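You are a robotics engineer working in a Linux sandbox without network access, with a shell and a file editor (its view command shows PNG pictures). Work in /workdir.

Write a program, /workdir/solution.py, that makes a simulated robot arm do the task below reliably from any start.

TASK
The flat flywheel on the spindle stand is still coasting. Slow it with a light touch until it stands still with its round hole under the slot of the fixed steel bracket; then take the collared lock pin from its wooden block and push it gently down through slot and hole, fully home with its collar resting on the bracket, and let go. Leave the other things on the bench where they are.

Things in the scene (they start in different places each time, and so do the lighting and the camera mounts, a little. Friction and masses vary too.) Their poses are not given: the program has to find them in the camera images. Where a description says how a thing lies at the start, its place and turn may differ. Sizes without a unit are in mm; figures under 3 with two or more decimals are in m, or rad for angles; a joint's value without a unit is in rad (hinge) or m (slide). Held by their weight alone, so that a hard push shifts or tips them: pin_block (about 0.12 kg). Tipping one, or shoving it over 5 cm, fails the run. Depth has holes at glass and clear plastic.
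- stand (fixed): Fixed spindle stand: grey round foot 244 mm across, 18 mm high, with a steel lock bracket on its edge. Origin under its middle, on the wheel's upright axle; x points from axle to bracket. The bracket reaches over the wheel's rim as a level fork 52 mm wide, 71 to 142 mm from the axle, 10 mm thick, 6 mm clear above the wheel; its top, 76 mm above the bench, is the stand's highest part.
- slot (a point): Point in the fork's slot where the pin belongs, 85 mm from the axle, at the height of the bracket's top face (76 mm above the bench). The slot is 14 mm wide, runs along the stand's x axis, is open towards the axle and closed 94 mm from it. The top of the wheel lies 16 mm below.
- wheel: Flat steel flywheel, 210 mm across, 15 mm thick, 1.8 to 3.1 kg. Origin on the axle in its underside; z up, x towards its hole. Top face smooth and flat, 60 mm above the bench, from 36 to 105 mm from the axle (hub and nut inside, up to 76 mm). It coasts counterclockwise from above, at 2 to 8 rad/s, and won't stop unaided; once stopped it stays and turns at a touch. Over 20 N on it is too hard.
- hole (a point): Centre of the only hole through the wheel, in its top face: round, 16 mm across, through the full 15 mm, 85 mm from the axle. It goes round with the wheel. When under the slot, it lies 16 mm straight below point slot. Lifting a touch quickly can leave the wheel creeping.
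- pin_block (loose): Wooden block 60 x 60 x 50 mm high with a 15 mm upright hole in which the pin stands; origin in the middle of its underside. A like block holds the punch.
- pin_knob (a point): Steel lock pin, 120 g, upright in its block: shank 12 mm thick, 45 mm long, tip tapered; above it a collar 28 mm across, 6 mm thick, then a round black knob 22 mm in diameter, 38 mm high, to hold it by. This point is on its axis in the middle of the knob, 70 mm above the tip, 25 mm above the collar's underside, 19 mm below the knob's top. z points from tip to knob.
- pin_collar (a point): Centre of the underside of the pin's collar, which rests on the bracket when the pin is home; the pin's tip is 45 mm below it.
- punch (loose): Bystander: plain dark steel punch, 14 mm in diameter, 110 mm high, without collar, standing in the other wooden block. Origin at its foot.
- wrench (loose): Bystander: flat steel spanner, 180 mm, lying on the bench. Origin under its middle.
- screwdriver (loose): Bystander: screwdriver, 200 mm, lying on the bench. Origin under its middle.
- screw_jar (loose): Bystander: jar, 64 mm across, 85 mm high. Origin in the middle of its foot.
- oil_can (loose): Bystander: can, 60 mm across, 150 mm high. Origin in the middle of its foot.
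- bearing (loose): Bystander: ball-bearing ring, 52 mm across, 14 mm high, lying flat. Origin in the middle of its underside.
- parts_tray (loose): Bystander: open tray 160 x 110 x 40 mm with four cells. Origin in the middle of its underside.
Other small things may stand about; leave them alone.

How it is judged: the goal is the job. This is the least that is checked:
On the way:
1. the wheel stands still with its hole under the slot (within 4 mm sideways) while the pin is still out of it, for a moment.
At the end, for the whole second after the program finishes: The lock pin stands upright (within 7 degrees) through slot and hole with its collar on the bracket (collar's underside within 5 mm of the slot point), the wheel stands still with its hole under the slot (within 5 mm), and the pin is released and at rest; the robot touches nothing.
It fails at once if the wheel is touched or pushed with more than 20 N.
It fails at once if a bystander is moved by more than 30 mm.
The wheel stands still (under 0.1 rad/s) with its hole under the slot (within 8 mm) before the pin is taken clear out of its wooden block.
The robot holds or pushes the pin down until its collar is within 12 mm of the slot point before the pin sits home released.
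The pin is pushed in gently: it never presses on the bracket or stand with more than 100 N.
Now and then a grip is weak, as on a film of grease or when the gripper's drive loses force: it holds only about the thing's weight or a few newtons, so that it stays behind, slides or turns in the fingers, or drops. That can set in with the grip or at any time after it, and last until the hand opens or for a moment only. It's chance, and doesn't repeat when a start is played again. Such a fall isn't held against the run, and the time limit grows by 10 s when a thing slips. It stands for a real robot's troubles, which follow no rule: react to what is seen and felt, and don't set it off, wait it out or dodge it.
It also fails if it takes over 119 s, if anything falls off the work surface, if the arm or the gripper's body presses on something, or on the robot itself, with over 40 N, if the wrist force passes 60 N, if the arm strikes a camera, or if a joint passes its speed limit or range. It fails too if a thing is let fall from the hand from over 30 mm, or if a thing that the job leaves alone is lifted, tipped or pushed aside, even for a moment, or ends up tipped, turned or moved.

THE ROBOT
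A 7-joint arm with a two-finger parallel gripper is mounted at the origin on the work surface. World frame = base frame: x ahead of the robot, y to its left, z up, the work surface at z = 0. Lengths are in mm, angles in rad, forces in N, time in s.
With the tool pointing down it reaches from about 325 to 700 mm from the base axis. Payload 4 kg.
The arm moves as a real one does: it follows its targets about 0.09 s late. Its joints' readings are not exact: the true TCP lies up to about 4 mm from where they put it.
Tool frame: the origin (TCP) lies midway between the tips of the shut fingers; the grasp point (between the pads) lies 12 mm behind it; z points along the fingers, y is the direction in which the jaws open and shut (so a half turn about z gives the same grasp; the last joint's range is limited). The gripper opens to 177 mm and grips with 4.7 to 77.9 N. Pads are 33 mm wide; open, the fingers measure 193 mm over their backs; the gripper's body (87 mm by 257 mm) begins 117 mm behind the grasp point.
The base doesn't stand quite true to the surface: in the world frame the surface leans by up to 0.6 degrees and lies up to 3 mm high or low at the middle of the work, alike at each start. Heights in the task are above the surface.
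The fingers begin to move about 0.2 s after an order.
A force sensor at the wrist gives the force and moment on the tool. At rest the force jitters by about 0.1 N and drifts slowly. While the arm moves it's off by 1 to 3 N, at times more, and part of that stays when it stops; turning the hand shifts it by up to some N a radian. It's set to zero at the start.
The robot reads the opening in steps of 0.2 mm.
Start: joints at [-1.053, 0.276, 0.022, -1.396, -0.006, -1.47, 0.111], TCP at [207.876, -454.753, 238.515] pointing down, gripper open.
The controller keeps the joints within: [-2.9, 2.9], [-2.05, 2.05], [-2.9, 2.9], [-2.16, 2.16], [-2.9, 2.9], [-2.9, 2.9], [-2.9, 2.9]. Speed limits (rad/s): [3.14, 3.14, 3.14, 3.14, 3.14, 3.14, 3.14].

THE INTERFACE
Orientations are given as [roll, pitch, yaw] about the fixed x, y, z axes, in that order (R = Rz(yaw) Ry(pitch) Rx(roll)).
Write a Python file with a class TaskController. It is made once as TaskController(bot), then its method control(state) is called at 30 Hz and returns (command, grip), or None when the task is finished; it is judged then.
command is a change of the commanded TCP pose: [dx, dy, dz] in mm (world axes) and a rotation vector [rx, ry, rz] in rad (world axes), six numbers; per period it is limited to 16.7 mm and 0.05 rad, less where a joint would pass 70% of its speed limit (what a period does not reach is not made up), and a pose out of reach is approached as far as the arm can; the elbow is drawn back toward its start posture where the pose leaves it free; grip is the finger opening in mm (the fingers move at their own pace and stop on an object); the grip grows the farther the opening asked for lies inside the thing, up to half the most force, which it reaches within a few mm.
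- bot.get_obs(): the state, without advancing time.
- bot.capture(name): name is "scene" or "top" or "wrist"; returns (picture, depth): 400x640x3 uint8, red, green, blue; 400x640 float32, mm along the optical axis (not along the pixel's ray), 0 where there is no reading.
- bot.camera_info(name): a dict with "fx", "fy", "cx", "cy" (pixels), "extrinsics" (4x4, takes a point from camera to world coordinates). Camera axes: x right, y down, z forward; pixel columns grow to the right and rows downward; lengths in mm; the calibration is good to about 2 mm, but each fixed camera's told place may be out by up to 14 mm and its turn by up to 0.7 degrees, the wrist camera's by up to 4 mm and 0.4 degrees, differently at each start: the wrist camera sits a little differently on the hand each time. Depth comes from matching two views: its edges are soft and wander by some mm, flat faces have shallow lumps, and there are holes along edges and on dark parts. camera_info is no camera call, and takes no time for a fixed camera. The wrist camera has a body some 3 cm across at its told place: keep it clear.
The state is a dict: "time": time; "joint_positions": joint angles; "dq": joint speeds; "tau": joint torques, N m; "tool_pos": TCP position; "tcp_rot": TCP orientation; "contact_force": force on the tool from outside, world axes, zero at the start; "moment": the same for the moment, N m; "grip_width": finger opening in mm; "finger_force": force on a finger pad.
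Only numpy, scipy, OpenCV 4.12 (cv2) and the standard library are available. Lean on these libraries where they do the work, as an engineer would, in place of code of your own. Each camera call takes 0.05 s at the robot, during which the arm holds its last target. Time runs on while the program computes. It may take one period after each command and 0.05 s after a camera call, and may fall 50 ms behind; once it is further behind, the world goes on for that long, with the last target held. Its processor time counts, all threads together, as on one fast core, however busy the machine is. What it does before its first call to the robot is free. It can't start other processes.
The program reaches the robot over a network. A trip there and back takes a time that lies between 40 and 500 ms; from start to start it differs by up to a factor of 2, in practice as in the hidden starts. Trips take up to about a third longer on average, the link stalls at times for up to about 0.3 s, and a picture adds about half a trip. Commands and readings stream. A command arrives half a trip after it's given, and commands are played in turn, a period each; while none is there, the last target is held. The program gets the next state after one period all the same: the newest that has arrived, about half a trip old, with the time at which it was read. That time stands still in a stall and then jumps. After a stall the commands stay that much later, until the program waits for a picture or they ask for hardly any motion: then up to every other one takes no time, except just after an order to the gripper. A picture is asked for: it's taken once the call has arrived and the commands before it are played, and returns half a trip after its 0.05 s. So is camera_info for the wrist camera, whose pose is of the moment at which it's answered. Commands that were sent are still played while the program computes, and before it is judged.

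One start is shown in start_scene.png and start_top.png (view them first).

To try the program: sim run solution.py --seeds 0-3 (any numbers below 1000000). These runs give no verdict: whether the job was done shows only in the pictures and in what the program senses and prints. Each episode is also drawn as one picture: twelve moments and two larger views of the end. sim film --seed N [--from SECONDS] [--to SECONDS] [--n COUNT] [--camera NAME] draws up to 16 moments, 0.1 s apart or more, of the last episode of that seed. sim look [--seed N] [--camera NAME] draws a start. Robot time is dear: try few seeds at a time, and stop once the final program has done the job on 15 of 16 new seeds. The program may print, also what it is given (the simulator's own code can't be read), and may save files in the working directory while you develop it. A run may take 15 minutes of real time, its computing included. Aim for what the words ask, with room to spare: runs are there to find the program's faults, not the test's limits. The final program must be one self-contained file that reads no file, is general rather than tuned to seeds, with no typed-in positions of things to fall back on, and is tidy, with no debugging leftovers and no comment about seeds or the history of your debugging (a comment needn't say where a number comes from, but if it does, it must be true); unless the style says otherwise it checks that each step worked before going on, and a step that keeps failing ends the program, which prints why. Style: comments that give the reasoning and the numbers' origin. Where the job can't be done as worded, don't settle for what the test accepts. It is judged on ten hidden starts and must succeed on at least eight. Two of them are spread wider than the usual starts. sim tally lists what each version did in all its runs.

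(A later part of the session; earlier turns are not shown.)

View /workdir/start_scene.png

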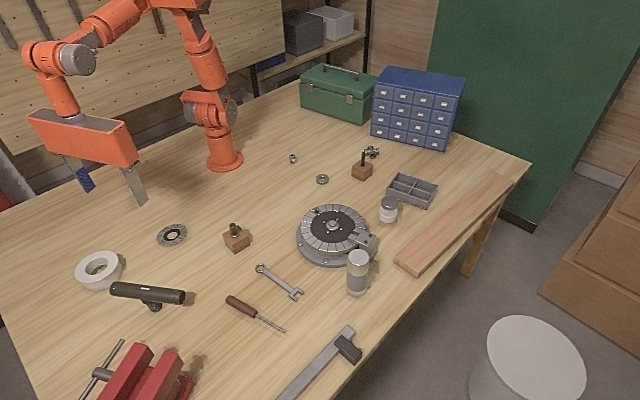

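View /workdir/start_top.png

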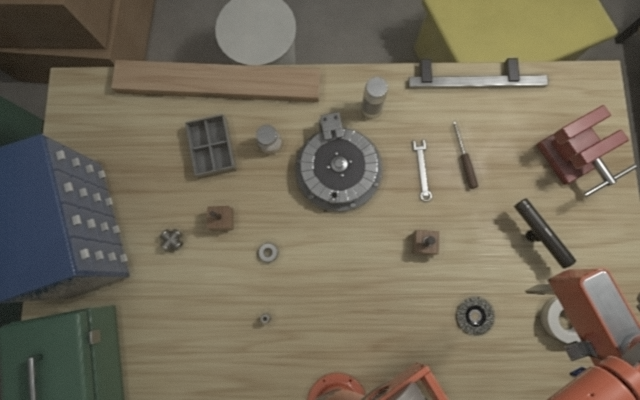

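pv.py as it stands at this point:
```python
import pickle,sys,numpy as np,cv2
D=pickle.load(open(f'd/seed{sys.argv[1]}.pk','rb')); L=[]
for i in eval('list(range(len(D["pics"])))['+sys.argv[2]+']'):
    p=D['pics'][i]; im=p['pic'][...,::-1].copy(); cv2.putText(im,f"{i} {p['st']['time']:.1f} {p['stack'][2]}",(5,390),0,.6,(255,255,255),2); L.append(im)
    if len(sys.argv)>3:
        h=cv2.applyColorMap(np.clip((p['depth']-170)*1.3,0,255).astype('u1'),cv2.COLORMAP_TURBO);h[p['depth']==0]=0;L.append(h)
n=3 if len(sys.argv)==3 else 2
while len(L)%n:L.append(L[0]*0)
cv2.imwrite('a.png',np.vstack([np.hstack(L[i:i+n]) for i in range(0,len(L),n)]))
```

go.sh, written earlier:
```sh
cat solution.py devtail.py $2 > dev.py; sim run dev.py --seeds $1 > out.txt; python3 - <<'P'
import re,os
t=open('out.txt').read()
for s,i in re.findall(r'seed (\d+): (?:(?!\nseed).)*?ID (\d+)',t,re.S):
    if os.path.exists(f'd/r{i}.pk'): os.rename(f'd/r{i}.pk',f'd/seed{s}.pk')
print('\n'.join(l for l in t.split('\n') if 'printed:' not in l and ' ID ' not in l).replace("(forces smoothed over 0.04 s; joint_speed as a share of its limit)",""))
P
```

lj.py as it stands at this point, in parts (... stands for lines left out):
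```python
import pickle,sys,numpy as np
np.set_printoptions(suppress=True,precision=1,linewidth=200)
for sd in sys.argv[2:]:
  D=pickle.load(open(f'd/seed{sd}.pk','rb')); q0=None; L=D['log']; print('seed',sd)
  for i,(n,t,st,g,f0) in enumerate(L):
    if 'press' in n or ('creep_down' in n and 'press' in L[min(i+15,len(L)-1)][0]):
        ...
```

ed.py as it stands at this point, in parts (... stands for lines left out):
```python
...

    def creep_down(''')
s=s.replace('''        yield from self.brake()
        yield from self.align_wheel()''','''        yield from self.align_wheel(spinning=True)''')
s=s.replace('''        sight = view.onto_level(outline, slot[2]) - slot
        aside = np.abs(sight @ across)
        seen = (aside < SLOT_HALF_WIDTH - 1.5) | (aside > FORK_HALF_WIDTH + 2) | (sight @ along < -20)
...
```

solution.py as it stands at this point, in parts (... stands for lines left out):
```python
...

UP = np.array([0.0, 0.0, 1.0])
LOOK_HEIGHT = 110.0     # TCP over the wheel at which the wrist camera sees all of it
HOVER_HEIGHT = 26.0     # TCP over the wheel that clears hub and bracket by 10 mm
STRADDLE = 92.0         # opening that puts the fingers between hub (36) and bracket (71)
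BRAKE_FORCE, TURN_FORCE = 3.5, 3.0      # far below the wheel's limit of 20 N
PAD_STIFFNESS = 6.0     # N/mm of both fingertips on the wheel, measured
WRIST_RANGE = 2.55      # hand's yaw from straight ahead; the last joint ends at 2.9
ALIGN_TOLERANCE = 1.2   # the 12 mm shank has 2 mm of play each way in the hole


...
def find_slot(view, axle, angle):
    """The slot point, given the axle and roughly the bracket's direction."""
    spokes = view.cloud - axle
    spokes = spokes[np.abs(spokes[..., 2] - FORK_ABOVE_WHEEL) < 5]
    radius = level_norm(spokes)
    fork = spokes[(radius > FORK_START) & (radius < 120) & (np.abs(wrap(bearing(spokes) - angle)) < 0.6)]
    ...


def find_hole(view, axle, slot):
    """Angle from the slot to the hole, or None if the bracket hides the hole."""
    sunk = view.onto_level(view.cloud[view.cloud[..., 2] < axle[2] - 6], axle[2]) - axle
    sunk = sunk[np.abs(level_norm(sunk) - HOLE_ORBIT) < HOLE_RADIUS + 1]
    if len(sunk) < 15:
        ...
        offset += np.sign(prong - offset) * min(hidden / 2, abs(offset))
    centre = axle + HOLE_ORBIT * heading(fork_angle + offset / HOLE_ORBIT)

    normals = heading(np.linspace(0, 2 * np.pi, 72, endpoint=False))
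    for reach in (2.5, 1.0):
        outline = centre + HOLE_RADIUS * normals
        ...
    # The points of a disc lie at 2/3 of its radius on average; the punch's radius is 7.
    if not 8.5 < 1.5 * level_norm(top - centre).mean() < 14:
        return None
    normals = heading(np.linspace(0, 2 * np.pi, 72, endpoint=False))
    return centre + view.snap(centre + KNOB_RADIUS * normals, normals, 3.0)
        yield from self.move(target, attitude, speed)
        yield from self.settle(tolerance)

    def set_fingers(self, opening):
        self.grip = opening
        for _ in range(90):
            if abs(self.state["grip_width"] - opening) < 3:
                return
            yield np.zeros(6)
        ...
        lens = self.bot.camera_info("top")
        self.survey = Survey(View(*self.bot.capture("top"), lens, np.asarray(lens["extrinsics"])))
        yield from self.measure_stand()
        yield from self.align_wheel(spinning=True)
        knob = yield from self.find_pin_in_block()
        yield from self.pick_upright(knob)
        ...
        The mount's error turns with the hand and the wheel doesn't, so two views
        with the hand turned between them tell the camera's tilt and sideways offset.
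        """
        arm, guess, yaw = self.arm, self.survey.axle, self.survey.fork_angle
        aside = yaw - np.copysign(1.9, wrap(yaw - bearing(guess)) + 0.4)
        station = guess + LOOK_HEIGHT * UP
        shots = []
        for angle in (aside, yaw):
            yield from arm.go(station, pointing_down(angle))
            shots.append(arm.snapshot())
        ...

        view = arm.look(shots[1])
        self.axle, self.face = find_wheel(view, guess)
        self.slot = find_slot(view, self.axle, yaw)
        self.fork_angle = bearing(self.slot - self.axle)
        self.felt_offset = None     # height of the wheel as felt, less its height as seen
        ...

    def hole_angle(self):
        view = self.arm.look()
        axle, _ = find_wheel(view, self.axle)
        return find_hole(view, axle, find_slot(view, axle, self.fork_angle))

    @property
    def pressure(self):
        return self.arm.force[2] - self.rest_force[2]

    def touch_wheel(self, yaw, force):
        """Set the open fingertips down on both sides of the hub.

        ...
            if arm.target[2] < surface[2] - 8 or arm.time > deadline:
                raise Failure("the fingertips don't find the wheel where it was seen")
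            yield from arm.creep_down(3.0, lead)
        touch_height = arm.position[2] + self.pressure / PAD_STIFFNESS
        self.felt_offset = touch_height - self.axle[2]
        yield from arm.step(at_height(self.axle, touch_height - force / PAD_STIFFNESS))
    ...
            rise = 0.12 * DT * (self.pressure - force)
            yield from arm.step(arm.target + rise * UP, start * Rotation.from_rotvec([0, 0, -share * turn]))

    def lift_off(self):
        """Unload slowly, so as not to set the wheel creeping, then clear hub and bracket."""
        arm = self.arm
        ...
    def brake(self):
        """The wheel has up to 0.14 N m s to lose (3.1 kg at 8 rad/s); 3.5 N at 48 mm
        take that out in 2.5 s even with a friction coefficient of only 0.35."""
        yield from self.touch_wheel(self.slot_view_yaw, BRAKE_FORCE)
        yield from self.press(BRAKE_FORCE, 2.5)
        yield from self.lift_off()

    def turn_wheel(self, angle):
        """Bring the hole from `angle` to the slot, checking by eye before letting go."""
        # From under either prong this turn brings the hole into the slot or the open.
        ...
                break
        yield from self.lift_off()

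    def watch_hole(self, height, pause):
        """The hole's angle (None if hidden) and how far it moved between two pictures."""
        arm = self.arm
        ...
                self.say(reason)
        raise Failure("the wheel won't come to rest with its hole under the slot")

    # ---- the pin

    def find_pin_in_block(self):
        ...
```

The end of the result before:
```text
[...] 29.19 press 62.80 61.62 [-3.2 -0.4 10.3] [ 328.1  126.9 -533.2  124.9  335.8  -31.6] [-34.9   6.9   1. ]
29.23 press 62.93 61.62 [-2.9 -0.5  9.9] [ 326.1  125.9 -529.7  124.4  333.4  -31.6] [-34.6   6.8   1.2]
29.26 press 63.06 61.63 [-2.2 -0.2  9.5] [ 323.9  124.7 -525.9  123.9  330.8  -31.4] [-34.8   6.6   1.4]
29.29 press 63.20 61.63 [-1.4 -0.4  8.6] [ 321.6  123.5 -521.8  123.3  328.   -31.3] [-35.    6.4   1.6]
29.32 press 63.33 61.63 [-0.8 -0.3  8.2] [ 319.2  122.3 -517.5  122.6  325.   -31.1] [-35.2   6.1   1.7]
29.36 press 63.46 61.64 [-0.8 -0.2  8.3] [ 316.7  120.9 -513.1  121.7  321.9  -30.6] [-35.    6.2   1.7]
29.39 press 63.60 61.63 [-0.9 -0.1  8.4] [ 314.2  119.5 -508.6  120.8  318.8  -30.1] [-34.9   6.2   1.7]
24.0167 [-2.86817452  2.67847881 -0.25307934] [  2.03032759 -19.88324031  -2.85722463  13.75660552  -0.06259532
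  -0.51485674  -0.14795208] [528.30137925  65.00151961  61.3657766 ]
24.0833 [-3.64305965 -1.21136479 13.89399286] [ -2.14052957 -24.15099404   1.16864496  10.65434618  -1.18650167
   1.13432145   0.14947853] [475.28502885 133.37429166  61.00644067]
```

```bash
cd /workdir; cat > ed.py <<'E'
s=open('solution.py').read()
def rep(a,b):
    global s
    assert a in s,a
    s=s.replace(a,b)
def cut(a,b,n):
    global s
    i=s.index(a); j=s.index(b,i); s=s[:i]+n+s[j:]
rep('''        aside = yaw - np.copysign(1.9, wrap(yaw - bearing(guess)) + 0.4)
''','''        # Turning counterclockwise leaves the elbow drifting the safe way (see turn_wheel).
        aside = bearing(guess) + max(wrap(yaw - bearing(guess)) - CALIBRATION_TURN, -WRIST_RANGE)
''')
rep("(aside, yaw):","(aside, aside + CALIBRATION_TURN):")
rep("PAD_STIFFNESS = 6.0     # N/mm of both fingertips on the wheel, measured\n","CALIBRATION_TURN = 1.9  # shows 80% of the offset that a half turn would\n")
rep("BRAKE_FORCE, TURN_FORCE = 3.5, 3.0      #","TOUCH_FORCE = 3.5       #")
rep('''        axle, _ = find_wheel(view, self.axle)
        return find_hole(view, axle, find_slot(view, axle, self.fork_angle))''','''        self.slot = find_slot(view, self.axle, self.fork_angle)
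        return find_hole(view, self.axle, self.slot)''')
rep("def touch_wheel(self, yaw, force)","def touch_wheel(self, yaw)")
cut("        touch_height = ","    def lift_off",'''        self.felt_offset = arm.position[2] - self.axle[2]
        yield from arm.step(at_height(self.axle, arm.position[2] - 0.2))

    def press(self, seconds, turn=0.0):
        """Keep the touch light while turning the hand about the axle."""
        arm, start = self.arm, self.arm.attitude
        for share in ease(seconds):
            if self.pressure > 14:
                yield from self.lift_off()
                raise Setback("the touch on the wheel grew too hard")
            if self.pressure < 0.7:     # touch lost: go back to just below the reading
                rise = -np.clip(arm.target[2] - arm.position[2] + 0.4, 0, 4.0 * DT)
            else:                       # slow against the link's delay, brisk above 6 N
                rise = DT * (0.12 * (self.pressure - TOUCH_FORCE) + 0.7 * max(0.0, self.pressure - 6))
            yield from arm.step(arm.target + rise * UP, start * Rotation.from_rotvec([0, 0, -share * turn]))

''')
rep('''self.touch_wheel(self.slot_view_yaw, BRAKE_FORCE)
        yield from self.press(BRAKE_FORCE, 2.5)''','''self.touch_wheel(bearing(self.arm.attitude.apply([1, 0, 0])))
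        yield from self.press(2.5)''')
cut("    def turn_wheel","    def watch_hole",'''    def twist(self, turn):
        """Turn the touched wheel, at 1.5 rad/s^2 at most (0.5 N of friction for the
        heaviest wheel), then hold it until the touch has been firm for half a second."""
        yield from self.press(max(0.4 + 2 * np.sqrt(abs(turn)), abs(turn) / 0.9), turn)
        firm = 0
        for _ in range(20):
            yield from self.press(0.1)
            firm = firm + 1 if self.pressure > 1.0 else 0
            if firm == 5:
                break

    def turn_wheel(self, angle):
        """Bring the hole from `angle` to the slot, checking by eye before letting go.

        The elbow swings out during a turn and reverses at its end.  Through joint
        friction this adds some 10 N to the touch after a clockwise turn, but eases it
        after a counterclockwise one, so only small corrections go clockwise.
        """
        # From under either prong this turn brings the hole into the slot or the open.
        uncover = (SLOT_HALF_WIDTH + FORK_HALF_WIDTH) / 2 / HOLE_ORBIT
        turn = uncover if angle is None else (SMALL_TURN - angle) % (2 * np.pi) - SMALL_TURN
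        # Wind the wrist up beforehand, so that the turn ends with the camera over the slot.
        ahead = bearing(self.axle)
        end = np.clip(wrap(self.slot_view_yaw - ahead), 1.2 - WRIST_RANGE, WRIST_RANGE - uncover)
        excess = turn - (end + WRIST_RANGE)
        if excess > 0.3:        # any farther round and the camera can't see through the slot
            first = max(excess, 1.0)
            yield from self.touch_wheel(ahead + min(end - 0.8, WRIST_RANGE - first))
            yield from self.twist(first)
            yield from self.lift_off()
            turn -= first
        yield from self.touch_wheel(ahead + max(end - turn, -WRIST_RANGE))
        for _ in range(4):
            yield from self.twist(turn)
            angle = self.hole_angle()
            turn = -uncover if angle is None else -angle
            self.say(f"in touch {angle and angle*85}")
            if not ALIGN_TOLERANCE / 2 < abs(turn) * HOLE_ORBIT < 45:
                break
        yield from self.lift_off()

''')
rep("WRIST_RANGE = ","SMALL_TURN = 0.12       # too little to swing the elbow far\nWRIST_RANGE = ")
open('solution.py','w').write(s)
E
python3 ed.py; bash go.sh 0-3
cat > pk.py <<'E'
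import pickle,sys,numpy as np,itertools
for sd in sys.argv[1:]:
    D=pickle.load(open(f'd/seed{sd}.pk','rb')); o=[]
    for k,g in itertools.groupby(D['log'],lambda l:next((x for x in ('twist','lift_off','press','touch_wheel','push_home') if x in l[0]),None)):
        g=list(g)
        if k and k!='touch_wheel':
            F=np.array([l[2]['contact_force']-l[4] for l in g]); o.append(f"{k[:5]}@{g[0][2]['time']:.0f}:{F[:,2].max():.1f}/{np.linalg.norm(F,axis=1).max():.1f}")
    print(sd,' '.join(o))
E
python3 pk.py 0 1 2 3; python3 pv.py 0 -5: d
```

View /workdir/a.png

```text
seed 0: ran (91.62 s, 0.39 s of it while the program computed)
  peaks : {'wrist_N': 13.69, 'joint_speed': 0.56}
    [ 16.3 s] the hole is 159.3 mm from the slot and moved 0.7 mm
    [ 36.0 s] in touch 121.93290130970433
    [ 38.5 s] the hole is 120.5 mm from the slot and moved 0.0 mm
    [ 58.9 s] in touch None
    [ 61.2 s] in touch -4.254487830770453
    [ 63.0 s] in touch -7.1084223824663795
    [ 65.0 s] in touch 1.7071658403397327
    [ 67.3 s] the hole is 0.7 mm from the slot and moved 0.2 mm
    [ 87.7 s] stopped [ 0.3575953  -0.08596178  0.5465839 ]
    [ 90.1 s] knob [ 0.49901676  0.48592096 44.69092547]
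    [ 90.1 s] done: the pin is home
seed 1: stopped at 119.01 s: out of time (119.01 s, 0.47 s of it while the program computed)
  peaks : {'wrist_N': 17.77, 'joint_speed': 0.45}
    [ 18.4 s] the hole is 98.3 mm from the slot and moved 0.3 mm
    [ 39.5 s] in touch 8.585896804910487
    [ 41.7 s] in touch -1.948399316523517
    [ 43.6 s] in touch -0.9760947908299888
    [ 45.3 s] in touch -0.05034872542579727
    [ 48.2 s] the hole is -1.9 mm from the slot and moved 1.7 mm
    [ 52.7 s] in touch 7.54493524572643
    [ 54.8 s] in touch -1.329556685666593
    [ 57.6 s] in touch None
    [ 60.0 s] in touch -1.4587318036127006
    [ 64.1 s] the hole is 13.6 mm from the slot and moved 0.5 mm
    [ 88.3 s] in touch 12.192500591781526
    [ 90.6 s] in touch -1.8130425268938888
    [ 92.9 s] in touch -1.235862173190101
    [ 94.7 s] in touch 0.1069808029807473
    [ 97.6 s] the hole is 2.2 mm from the slot and moved 0.1 mm
    [102.1 s] in touch 2.592856526479579
    [106.0 s] in touch 0.6397478233996434
    [107.7 s] in touch 0.10038416553856067
    [113.0 s] the bracket hides the hole
seed 2: ran (105.21 s, 0.24 s of it while the program computed)
  peaks : {'wrist_N': 15.01, 'joint_speed': 0.59}
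    [ 17.3 s] the hole is 160.5 mm from the slot and moved 0.4 mm
    [ 39.4 s] in touch None
    [ 41.9 s] in touch None
    [ 44.4 s] in touch None
    [ 47.5 s] in touch None
    [ 51.6 s] the hole is 97.0 mm from the slot and moved 0.5 mm
    [ 73.7 s] in touch 7.9364465776932525
    [ 75.8 s] in touch -0.7252641526703196
    [ 77.6 s] in touch 0.10618464779877712
    [ 80.5 s] the hole is -0.1 mm from the slot and moved 0.2 mm
    [100.9 s] stopped [ 0.36113161 -0.13812231  0.66950914]
    [103.6 s] knob [ 1.31459364  0.4495213  44.87625847]
    [103.6 s] done: the pin is home
seed 3: ran (79.57 s, 0.51 s of it while the program computed)
  peaks : {'wrist_N': 15.83, 'joint_speed': 0.45}
    [ 17.7 s] the hole is 214.4 mm from the slot and moved 0.6 mm
    [ 36.6 s] in touch 2.5219658265949074
    [ 38.4 s] in touch -0.48391294374571237
    [ 41.3 s] the hole is 9.6 mm from the slot and moved 2.0 mm
    [ 45.3 s] in touch -0.32330750034992084
    [ 48.0 s] the hole is -1.5 mm from the slot and moved 0.2 mm
    [ 52.1 s] in touch -0.40913694752374274
    [ 55.1 s] the wheel still turns
    [ 63.1 s] the hole is -9.2 mm from the slot and moved 0.5 mm
    [ 69.1 s] the touch on the wheel grew too hard
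    [ 71.0 s] the hole is 3.7 mm from the slot and moved 2.7 mm
    [ 75.3 s] in touch -0.24678435360055095
    [ 78.0 s] the wheel still turns
    [ 78.0 s] giving up: the wheel won't come to rest with its hole under the slot
seed 0 drawn, picture: /workdir/pics/film_19_0.png
seed 1 drawn, picture: /workdir/pics/film_19_1.png
seed 2 drawn, picture: /workdir/pics/film_19_2.png
seed 3 drawn, picture: /workdir/pics/film_19_3.png
4 run

0 press@11:5.2/7.2 lift_@14:1.9/2.1 twist@18:5.4/7.8 lift_@24:5.6/10.0 twist@32:4.3/5.1 lift_@35:4.1/5.7 twist@41:8.0/10.9 lift_@46:5.9/11.0 twist@55:11.6/13.0 lift_@65:5.3/6.3
1 press@13:7.1/7.2 lift_@15:2.1/2.2 twist@21:3.6/5.3 lift_@25:6.2/7.0 twist@34:6.5/8.7 lift_@45:5.0/8.9 twist@51:9.5/9.5 lift_@60:8.2/8.2 twist@68:5.9/8.3 lift_@73:6.1/8.4 twist@82:6.5/8.7 lift_@94:5.4/8.5 twist@100:7.7/7.7 lift_@107:5.3/5.5 twist@116:9.0/9.1
2 press@12:6.8/7.4 lift_@14:2.3/2.3 twist@20:6.1/6.4 lift_@25:5.7/6.6 twist@34:12.6/14.0 lift_@47:13.2/14.5 twist@54:7.7/8.1 lift_@60:6.0/7.4 twist@69:5.7/5.8 lift_@77:4.2/4.5
3 press@12:5.1/5.4 lift_@15:3.0/3.6 twist@20:5.1/5.1 lift_@24:5.4/5.6 twist@30:5.4/5.7 lift_@38:3.7/4.6 twist@43:6.0/6.2 lift_@45:5.6/6.0 twist@50:8.4/8.7 lift_@52:8.4/8.7 press@58:5.2/5.4 lift_@60:5.2/5.4 twist@66:16.1/16.3 twist@74:7.5/7.5 lift_@75:7.3/7.4
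```

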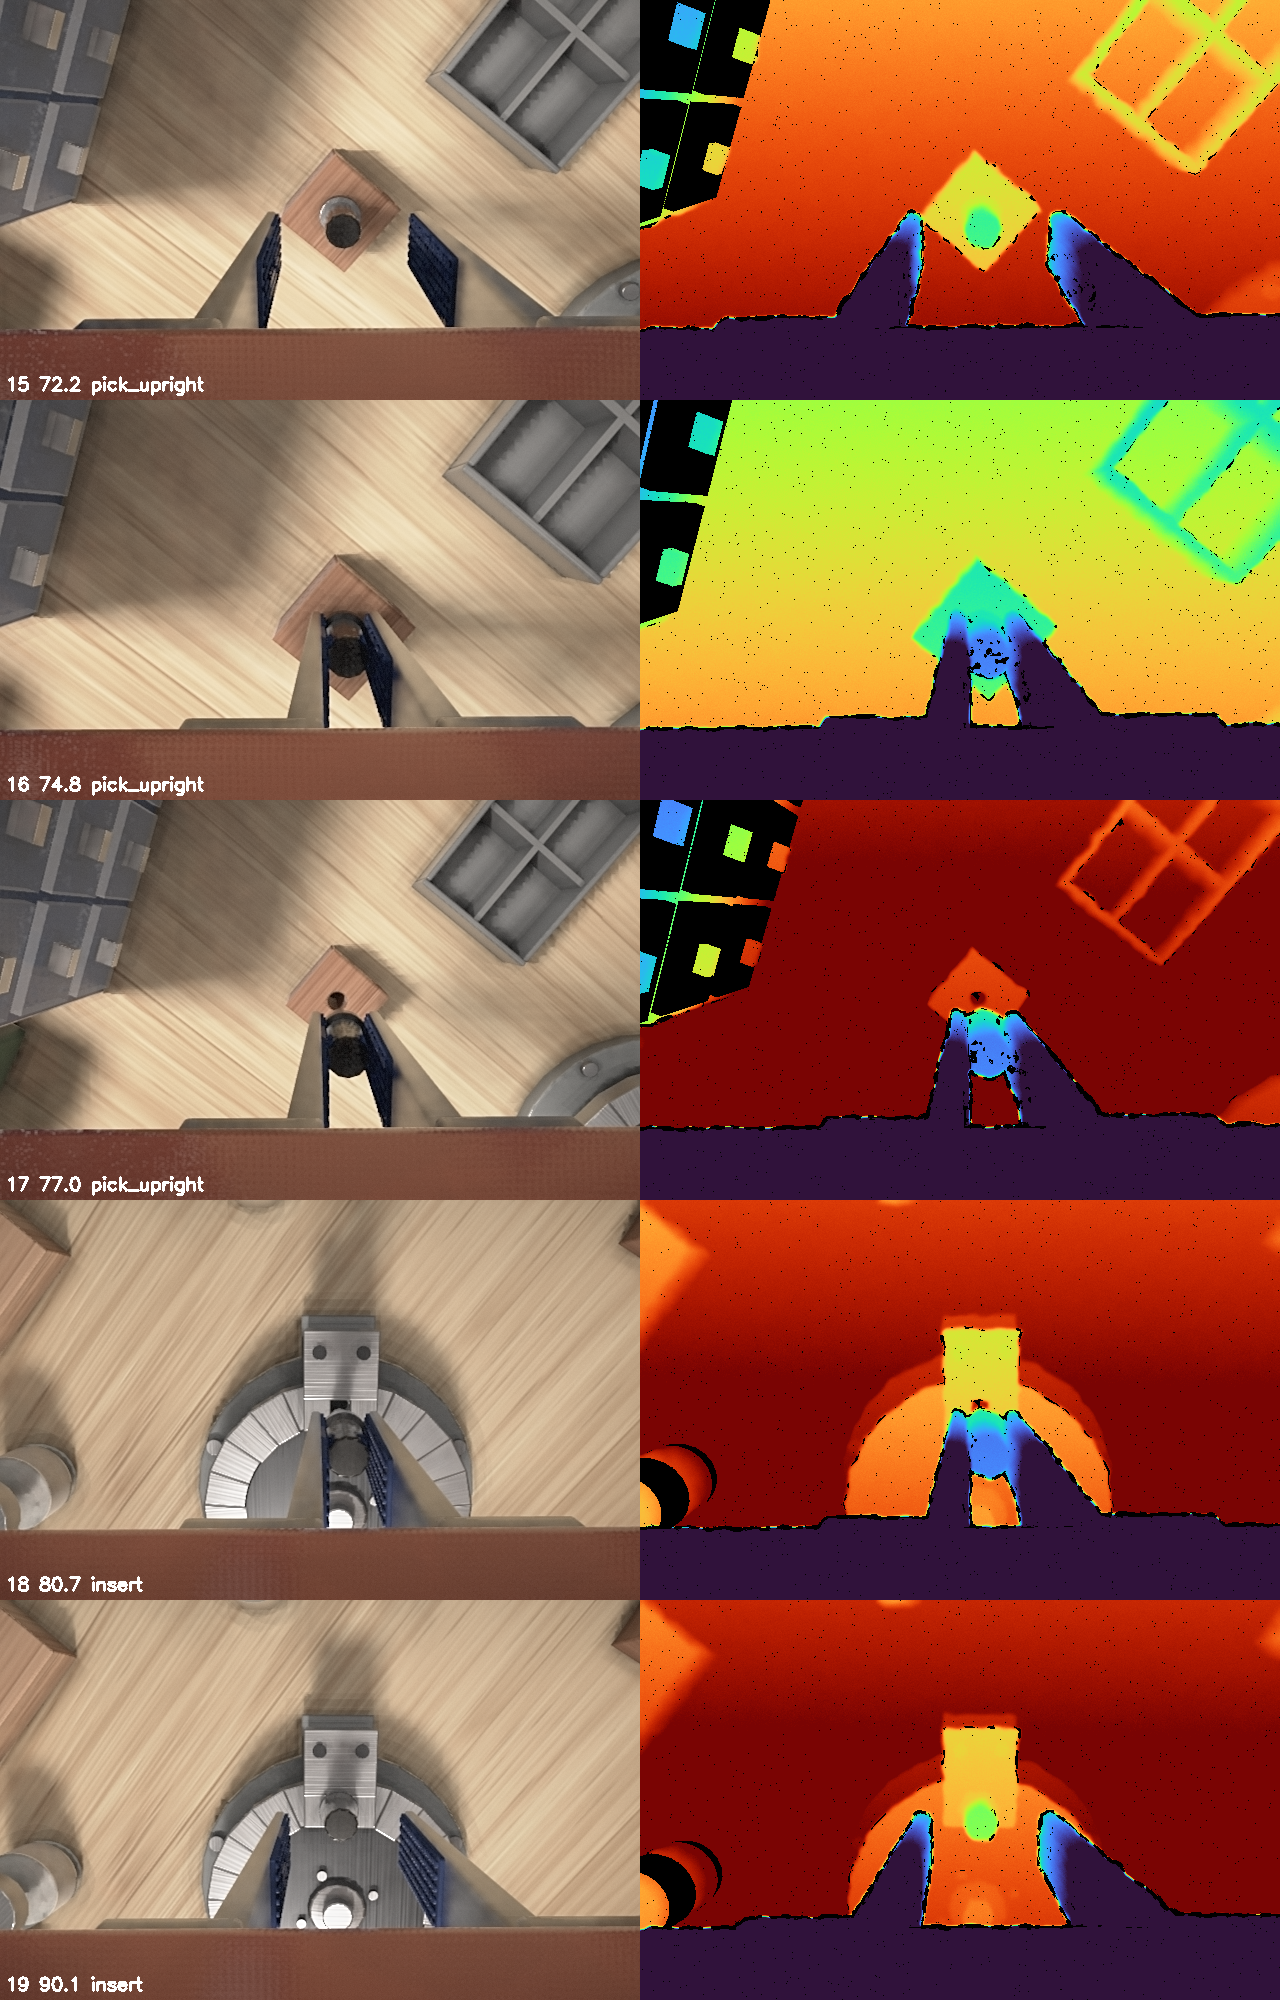

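```bash
cd /workdir; cat > edlib.py <<'E'
s=open('solution.py').read()
def rep(a,b):
    global s
    assert a in s,a
    s=s.replace(a,b)
def cut(a,b,n):
    global s
    i=s.index(a); j=s.index(b,i) if b else len(s); s=s[:i]+n+s[j:]
def save(): open('solution.py','w').write(s)
E
cat > ed.py <<'E'
from edlib import *
cut("HOVER_HEIGHT =","ALIGN_TOL",'''CALIBRATION_TURN = 1.6  # shows 70% of the camera's offset that a half turn would
TOUCH_RADIUS = 56.0     # midway between the hub (36) and the hole's track (from 77)
TOUCH_TILT = 0.07       # lifts one end of the fingertips 2 mm: the other is sure to touch
PAD_STIFFNESS = 5.0     # N/mm of that end on the wheel, measured
BRAKE_FORCE, NUDGE_FORCE = 3.0, 1.5     # far below the wheel's limit of 20 N
MAX_NUDGE = 0.45        # turn for which the fingertips slide less than 8 mm radially
''')
cut("    sunk = view.onto_level","    normals = heading(np.linspace",'''    # Each pixel of the hole's track votes for a hole if it lies below the face and
    # against if on it; what the bracket or the fingers cover has no say.
    below = view.cloud[view.cloud[..., 2] < axle[2] + 3]
    track = view.onto_level(below, axle[2]) - axle
    on_track = np.abs(level_norm(track) - HOLE_ORBIT) < HOLE_RADIUS
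    track, sunk = track[on_track], below[on_track, 2] < axle[2] - 4
    if sunk.sum() < 25:
        return None
    rough = bearing(track[sunk][densest_bearing(bearing(track[sunk]), 0.15)].mean(axis=0))
    close = np.abs(wrap(bearing(track) - rough)) < 0.25
    centres = HOLE_ORBIT * heading(rough + np.linspace(-0.1, 0.1, 41))
    votes = (level_norm(track[close] - centres[:, None]) < HOLE_RADIUS) @ np.where(sunk[close], 1.0, -1.0)
    if votes.max() < 15:
        return None
    centre = axle + centres[votes > 0.95 * votes.max()].mean(axis=0)

    fork_angle = bearing(slot - axle)
    along, across = heading(fork_angle), heading(fork_angle + np.pi / 2)
''')
rep("or None if the bracket hides the hole","or None if the hole is out of sight")
rep("FORK_ABOVE_WHEEL) < 5]","FORK_ABOVE_WHEEL) < 3.5]")
cut("        arm, guess, yaw =","        lever =",'''        arm, guess, fork_angle = self.arm, self.survey.axle, self.survey.fork_angle
        # With the hand crosswise, camera on the bracket's side, the slot and most of
        # the hole's track stay in view while the fingers are on the wheel.
        side = np.copysign(1.0, wrap(fork_angle - bearing(guess)))
        self.touch_yaw = bearing(guess) + side * np.pi / 2
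        shots = []
        for yaw in (self.touch_yaw - side * CALIBRATION_TURN, self.touch_yaw):
            yield from arm.go(guess + LOOK_HEIGHT * UP, pointing_down(yaw))
            shots.append(arm.snapshot())
''')
cut("        self.slot = find_slot(view, self.axle, yaw)","    # ---- the pin",'''        self.slot = find_slot(view, self.axle, fork_angle)
        self.fork_angle = bearing(self.slot - self.axle)
        self.felt_offset = None     # height of the wheel as felt, less its height as seen
        bracket_in_way = abs(wrap(self.fork_angle - bearing(self.axle))) > 2.0
        self.touch_reach = level_norm(self.axle) + (TOUCH_RADIUS if bracket_in_way else -TOUCH_RADIUS)

    def hole_angle(self):
        view = self.arm.look()
        return find_hole(view, self.axle, find_slot(view, self.axle, self.fork_angle))

    def touch_pose(self, spot, height):
        """Pose that holds the shut fingertips `height` over the wheel's face, at the
        angle `spot` round the axle from the line through axle and robot base.

        All spots lie on one arc about the base, so that shoulder and elbow needn't move
        in a stroke: their friction, some 14 N at the tool, would go into the wheel.
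        That friction also makes the tips slide a little along the line as they lift
        off, which at spot 0 doesn't turn the wheel.
        """
        # Sine rule in the triangle of base, axle and spot.
        swing = spot - np.arcsin(level_norm(self.axle) / self.touch_reach * np.sin(spot))
        point = self.touch_reach * heading(bearing(self.axle) + swing)
        point[2] = plane_z(self.face, point) + (self.felt_offset or 0.0) + height
        attitude = pointing_down(self.touch_yaw + swing, TOUCH_TILT)
        return point - attitude.apply([PAD_HALF_WIDTH, 0, 0]), attitude

    @property
    def pressure(self):
        return self.arm.force[2] - self.rest_force[2]

    def hover(self, spot, height=1.5):
        """Stop just over the wheel, and zero the force there since it drifts with motion."""
        yield from self.arm.go(*self.touch_pose(spot, height), speed=45, tolerance=0.7)
        self.spot, self.height = spot, height
        self.rest_force = yield from self.arm.wait(0.15)

    def approach_wheel(self):
        """Come in over hub and bracket, shut the fingers and feel for the wheel's face."""
        arm = self.arm
        arm.grip = 0.0
        yield from arm.move(*self.touch_pose(0.0, 30.0))
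        yield from arm.set_fingers(0.0, within=60)
        yield from self.hover(0.0, 6.0)     # the camera may be 4 mm out
        surface = self.touch_pose(0.0, 0.0)[0][2]
        deadline = arm.time + 15
        # The pads' own force reading doesn't drift, so it tells the first touch best.
        while self.pressure < (0.4 if arm.state["finger_force"] > 0.15 else 2.0):
            if arm.target[2] < surface - 8 or arm.time > deadline:
                raise Failure("the fingertips don't find the wheel where it was seen")
            yield from arm.creep_down(3.0, 0.9)
        touch_height = arm.position[2] - surface + self.pressure / PAD_STIFFNESS
        self.felt_offset = (self.felt_offset or 0.0) + touch_height
        self.height = -BRAKE_FORCE / PAD_STIFFNESS

    def press(self, seconds, force=NUDGE_FORCE, turn=0.0):
        """Keep the touch near `force` while turning the wheel by `turn`."""
        start = self.spot
        for share in ease(seconds):
            if self.pressure > 12:
                raise Setback("the touch on the wheel grew too hard")
            # A time constant of 1 s is safe against the link's delay; above 5 N back off briskly.
            self.height += DT * ((self.pressure - force) / PAD_STIFFNESS + 0.6 * max(0.0, self.pressure - 5))
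            self.spot = start + share * turn
            yield from self.arm.step(*self.touch_pose(self.spot, self.height))

    def touch_down(self):
        """From the hover onto the face, whose height is known by now."""
        start = self.height
        for share in ease(0.35):
            self.height = start + share * (-NUDGE_FORCE / PAD_STIFFNESS - start)
            yield from self.arm.step(*self.touch_pose(self.spot, self.height))
        yield from self.hold_wheel()

    def hold_wheel(self):
        """Press until the touch has been felt for half a second on end."""
        felt = 0
        for _ in range(40):
            yield from self.press(0.09)
            felt = felt + 1 if self.arm.state["finger_force"] > 0.1 else 0
            if felt == 5:
                return
        raise Setback("the fingertips have lost the wheel")

    def lift_off(self):
        """Unload slowly, so as not to set the wheel creeping."""
        clear = self.touch_pose(self.spot, 0.4)[0][2]
        for period in range(90):
            if self.arm.position[2] > clear and self.height > 1.5:
                return
            self.height += min(4.0, 0.15 * period) * DT
            yield from self.arm.step(*self.touch_pose(self.spot, self.height))

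    def watch_hole(self, pause):
        """The hole's angle (None if unseen) and the mm it moves during the step `pause`."""
        before = self.hole_angle()
        yield from pause
        angle = self.hole_angle()
        if angle is None or before is None:
            return angle, 0.0 if angle is before else np.inf
        return angle, abs(wrap(angle - before)) * HOLE_ORBIT

    def brake(self):
        """Stop the wheel and return the hole's angle.  It has up to 0.14 N m s to lose
        (3.1 kg at 8 rad/s), which takes 1.4 s at a friction coefficient of 0.6."""
        for _ in range(6):
            yield from self.press(1.4, BRAKE_FORCE)
            angle, moved = yield from self.watch_hole(self.press(0.1, BRAKE_FORCE))
            if moved < 3:
                return angle
        raise Failure("the touch doesn't stop the wheel")

    def send_round(self, turn):
        """Let the wheel coast through `turn`, and catch it as the hole reaches the slot."""
        arm = self.arm
        # Some 4 s of coasting are needed to get ready and to time the hole.
        speed = np.clip(turn / 4.0, -0.65, 0.65)
        for share in ease(0.6):
            self.spot += share * speed * DT
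            yield from arm.step(*self.touch_pose(self.spot, self.height))
        for share in ease(0.35):
            self.spot += speed * DT
            yield from arm.step(*self.touch_pose(self.spot, self.height + share * (9.0 - self.height)))
        yield from self.hover(0.0)

        sightings, deadline = [], arm.time + 9
        while arm.time < deadline:
            asked = arm.time
            angle = self.hole_angle()
            # A command takes about as long to act on a picture as the picture took to get.
            delay = min(arm.time - asked, 0.9)
            if angle is not None:
                sightings.append((arm.time, wrap(-np.sign(speed) * angle - 1.0) + 1.0))
            if len(sightings) >= 2:
                times, to_go = np.array(sightings[-4:]).T
                rate, left = np.polyfit(times - arm.time, to_go, 1)
                self.say(f"coast {to_go[-1]:.3f} {rate:.3f} {angle is None} {delay:.2f}")
                if rate > -0.04:
                    break
                spare = left / -rate - delay - CATCH_TIME
                if spare < delay + 0.1:
                    yield from arm.wait(max(spare, DT))
                    break
            yield from arm.wait(DT)
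        yield from self.touch_down()

    def nudge(self, turn):
        """Turn the wheel a little with the fingertips, ending near spot 0."""
        if abs(self.spot + turn) > 0.15:
            yield from self.lift_off()
            yield from self.arm.move(*self.touch_pose(-turn / 2, 4.0))
            yield from self.hover(-turn)
            yield from self.touch_down()
        yield from self.press(0.4 + 2 * np.sqrt(abs(turn)), turn=turn)
        yield from self.hold_wheel()

    def place_hole(self, angle):
        """From a touch on the resting wheel, bring the hole to the slot and let go."""
        near_slot = False
        for _ in range(16):
            self.say(f"touch {angle and angle*85} spot {self.spot:.3f} h {self.height:.2f} F {self.pressure:.1f}")
            if angle is None and near_slot:
                # From under either prong this brings the hole into the slot or the open.
                yield from self.nudge(0.14 if self.spot <= 0 else -0.14)
            elif angle is None:
                # Most likely it is behind the fingers, as seen from the camera.
                yield from self.send_round(wrap(self.fork_angle - self.touch_yaw - np.pi))
            elif abs(angle) > MAX_NUDGE:
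                yield from self.send_round(-angle)
            elif abs(angle) * HOLE_ORBIT > ALIGN_TOLERANCE / 2:
                yield from self.nudge(-angle)
            else:
                yield from self.lift_off()
                for _ in range(3):
                    angle, moved = yield from self.watch_hole(self.arm.wait(0.4))
                    self.say(f"free {angle and angle*85} {moved}")
                    if angle is None or abs(angle) * HOLE_ORBIT > ALIGN_TOLERANCE:
                        break
                    if moved < 0.35:
                        self.say(f"the wheel rests with its hole {angle * HOLE_ORBIT:.1f} mm from the slot")
                        return
                yield from self.hover(0.0)
                yield from self.touch_down()
            near_slot = angle is not None or not near_slot
            angle = self.hole_angle()
        raise Failure("the wheel won't come to rest with its hole under the slot")

    def align_wheel(self):
        for _ in range(3):
            yield from self.approach_wheel()
            try:
                yield from self.place_hole((yield from self.brake()))
                trouble = None
            except Setback as reason:
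                trouble = reason
            yield from self.arm.move(self.arm.target + 30 * UP)
            if trouble is None:
                return
            self.say(trouble)
        raise Failure(trouble)

''')
rep("ALIGN_TOLERANCE = 1.2 ","CATCH_TIME = 0.45       # arm's lag 0.09, way down 0.3, and the wheel's run-on\nALIGN_TOLERANCE = 1.3 ")
rep("align_wheel(spinning=True)","align_wheel()\n        yield from self.arm.move(self.arm.target + 70 * UP)")
rep("def set_fingers(self, opening):","def set_fingers(self, opening, within=3.0):")
rep("- opening) < 3:","- opening) < within:")
save()
E
python3 ed.py; bash go.sh 0-3; sed -i "s/('twist','lift_off','press','touch_wheel','push_home')/('brake','lift_off','touch_down','send_round','nudge','push_home')/" pk.py; python3 pk.py 0 1 2 3; python3 pv.py 0 2:17
```

View /workdir/a.png

```text
seed 0: ran (57.88 s, 0.3 s of it while the program computed)
  peaks : {'wrist_N': 11.51, 'joint_speed': 0.42}
    [ 13.5 s] touch None spot 0.000 h -0.56 F 3.7
    [ 16.9 s] coast -0.432 -1.598 False 0.25
    [ 18.2 s] touch -115.55888030711135 spot 0.000 h -0.41 F 2.5
    [ 21.0 s] coast 0.669 -0.275 False 0.29
    [ 21.3 s] coast 0.579 -0.277 False 0.30
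    [ 21.6 s] coast 0.498 -0.267 False 0.31
    [ 22.0 s] coast 0.417 -0.251 False 0.32
    [ 22.4 s] coast 0.340 -0.215 False 0.41
    [ 22.7 s] coast 0.247 -0.219 False 0.29
    [ 23.1 s] coast 0.247 -0.219 True 0.30
    [ 24.6 s] touch -9.545072784616222 spot 0.000 h -0.37 F 2.4
    [ 26.5 s] touch 4.412743362353233 spot 0.112 h 0.01 F 1.6
    [ 28.2 s] touch 0.177241979255911 spot 0.060 h -0.08 F 1.5
    [ 30.1 s] free 0.31433746816822206 0.41671146362490363
    [ 31.3 s] free 0.513643207204757 0.8723206684621787
    [ 32.3 s] free 0.5164492575021606 0.24996075890082903
    [ 32.3 s] the wheel rests with its hole 0.5 mm from the slot
    [ 53.9 s] stopped [-0.0110774   0.0505056  -0.12241782]
    [ 56.4 s] knob [ 0.58702133  0.37565533 44.19210131]
    [ 56.4 s] done: the pin is home
seed 1: ran (77.17 s, 0.32 s of it while the program computed)
  peaks : {'wrist_N': 11.35, 'joint_speed': 0.44}
    [ 15.5 s] touch 224.28380653937523 spot 0.000 h -0.49 F 2.2
    [ 19.1 s] coast 1.159 -0.450 False 0.50
    [ 19.6 s] coast 0.944 -0.459 False 0.45
    [ 20.0 s] coast 0.749 -0.452 False 0.43
    [ 20.5 s] coast 0.556 -0.431 False 0.46
    [ 22.6 s] touch None spot 0.000 h -0.51 F 1.7
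    [ 24.6 s] touch None spot 0.140 h -0.31 F 1.2
    [ 28.4 s] coast -1.363 -0.351 False 0.42
    [ 30.1 s] touch 146.1950085959169 spot 0.000 h -0.50 F 1.9
    [ 33.5 s] coast 0.726 -0.344 False 0.42
    [ 34.0 s] coast 0.587 -0.324 False 0.42
    [ 34.5 s] coast 0.450 -0.309 False 0.45
    [ 36.5 s] touch None spot 0.000 h -0.45 F 1.6
    [ 38.7 s] touch 20.559293875999916 spot 0.140 h -0.26 F 1.2
    [ 41.0 s] touch -1.6839387222838798 spot -0.102 h -0.30 F 0.7
    [ 42.8 s] touch 0.8463510127448259 spot -0.082 h -0.58 F 1.1
    [ 44.4 s] touch -0.23053200307565191 spot -0.092 h -0.41 F 2.5
    [ 47.0 s] free 0.43381780468724207 0.4246245343881516
    [ 48.3 s] free 0.2901714153846813 0.13832051112466548
    [ 48.3 s] the wheel rests with its hole 0.3 mm from the slot
    [ 72.9 s] stopped [0.44709621 0.09456654 1.43432132]
    [ 75.6 s] knob [ 0.49628091  0.14897485 44.14377324]
    [ 75.6 s] done: the pin is home
seed 2: ran (59.43 s, 0.27 s of it while the program computed)
  peaks : {'wrist_N': 10.03, 'joint_speed': 0.6}
    [ 15.6 s] touch -70.3539256606728 spot 0.000 h -0.54 F 4.8
    [ 18.9 s] coast 0.376 -0.156 False 0.48
    [ 19.5 s] coast 0.287 -0.148 False 0.59
    [ 19.9 s] coast 0.234 -0.140 False 0.42
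    [ 20.4 s] coast 0.234 -0.140 True 0.42
    [ 22.2 s] touch None spot 0.000 h -0.40 F 2.3
    [ 24.2 s] touch 4.503380311067202 spot 0.140 h -0.01 F 1.4
    [ 26.1 s] touch -1.1115747211709337 spot 0.087 h -0.01 F 1.3
    [ 28.6 s] touch -1.1700258004005226 spot 0.100 h -0.53 F 1.2
    [ 30.1 s] touch 0.21430234484269395 spot 0.114 h -0.59 F 1.2
    [ 33.1 s] free 0.2237545700770549 0.1063079567178904
    [ 33.1 s] the wheel rests with its hole 0.2 mm from the slot
    [ 55.1 s] stopped [ 0.22561211 -0.09735244 -0.75409273]
    [ 57.9 s] knob [ 1.4773866  -0.08167897 44.04520008]
    [ 57.9 s] done: the pin is home
seed 3: ran (52.4 s, 0.38 s of it while the program computed)
  peaks : {'wrist_N': 10.29, 'joint_speed': 0.43}
    [ 15.2 s] touch -70.28242527230815 spot 0.000 h -0.63 F 3.8
    [ 18.5 s] coast 0.154 -0.244 False 0.33
    [ 19.9 s] touch 2.6762410327225394 spot 0.000 h -0.44 F 2.0
    [ 21.5 s] touch -0.221757467855066 spot -0.031 h -0.29 F 2.2
    [ 23.9 s] free 0.5209738651543283 0.30009801977321837
    [ 23.9 s] the wheel rests with its hole 0.5 mm from the slot
    [ 48.2 s] stopped [ 0.26682844  0.22867346 -0.82859192]
    [ 50.9 s] knob [ 0.78390131  0.43088807 43.58063036]
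    [ 50.9 s] done: the pin is home
seed 0 drawn, picture: /workdir/pics/film_23_0.png
seed 1 drawn, picture: /workdir/pics/film_23_1.png
seed 2 drawn, picture: /workdir/pics/film_23_2.png
seed 3 drawn, picture: /workdir/pics/film_23_3.png
4 run

0 brake@11:4.2/4.5 send_@13:4.2/5.9 touch@17:1.4/2.0 send_@18:3.4/3.4 touch@23:1.7/2.0 nudge@24:3.0/3.2 lift_@28:1.5/1.5
1 brake@13:4.8/5.6 send_@15:4.0/5.4 touch@21:1.1/1.1 nudge@22:2.8/3.5 send_@24:1.8/2.6 touch@28:1.2/1.2 send_@30:4.3/4.4 touch@35:0.9/0.9 nudge@36:3.2/3.4 lift_@44:2.7/2.7
2 brake@13:4.7/4.8 send_@15:4.9/4.9 touch@21:1.6/1.7 nudge@22:3.6/3.8 lift_@30:2.1/2.1
3 brake@13:4.2/4.3 send_@15:4.4/4.6 touch@19:1.3/1.3 nudge@20:2.5/2.5 lift_@21:2.4/2.5
```

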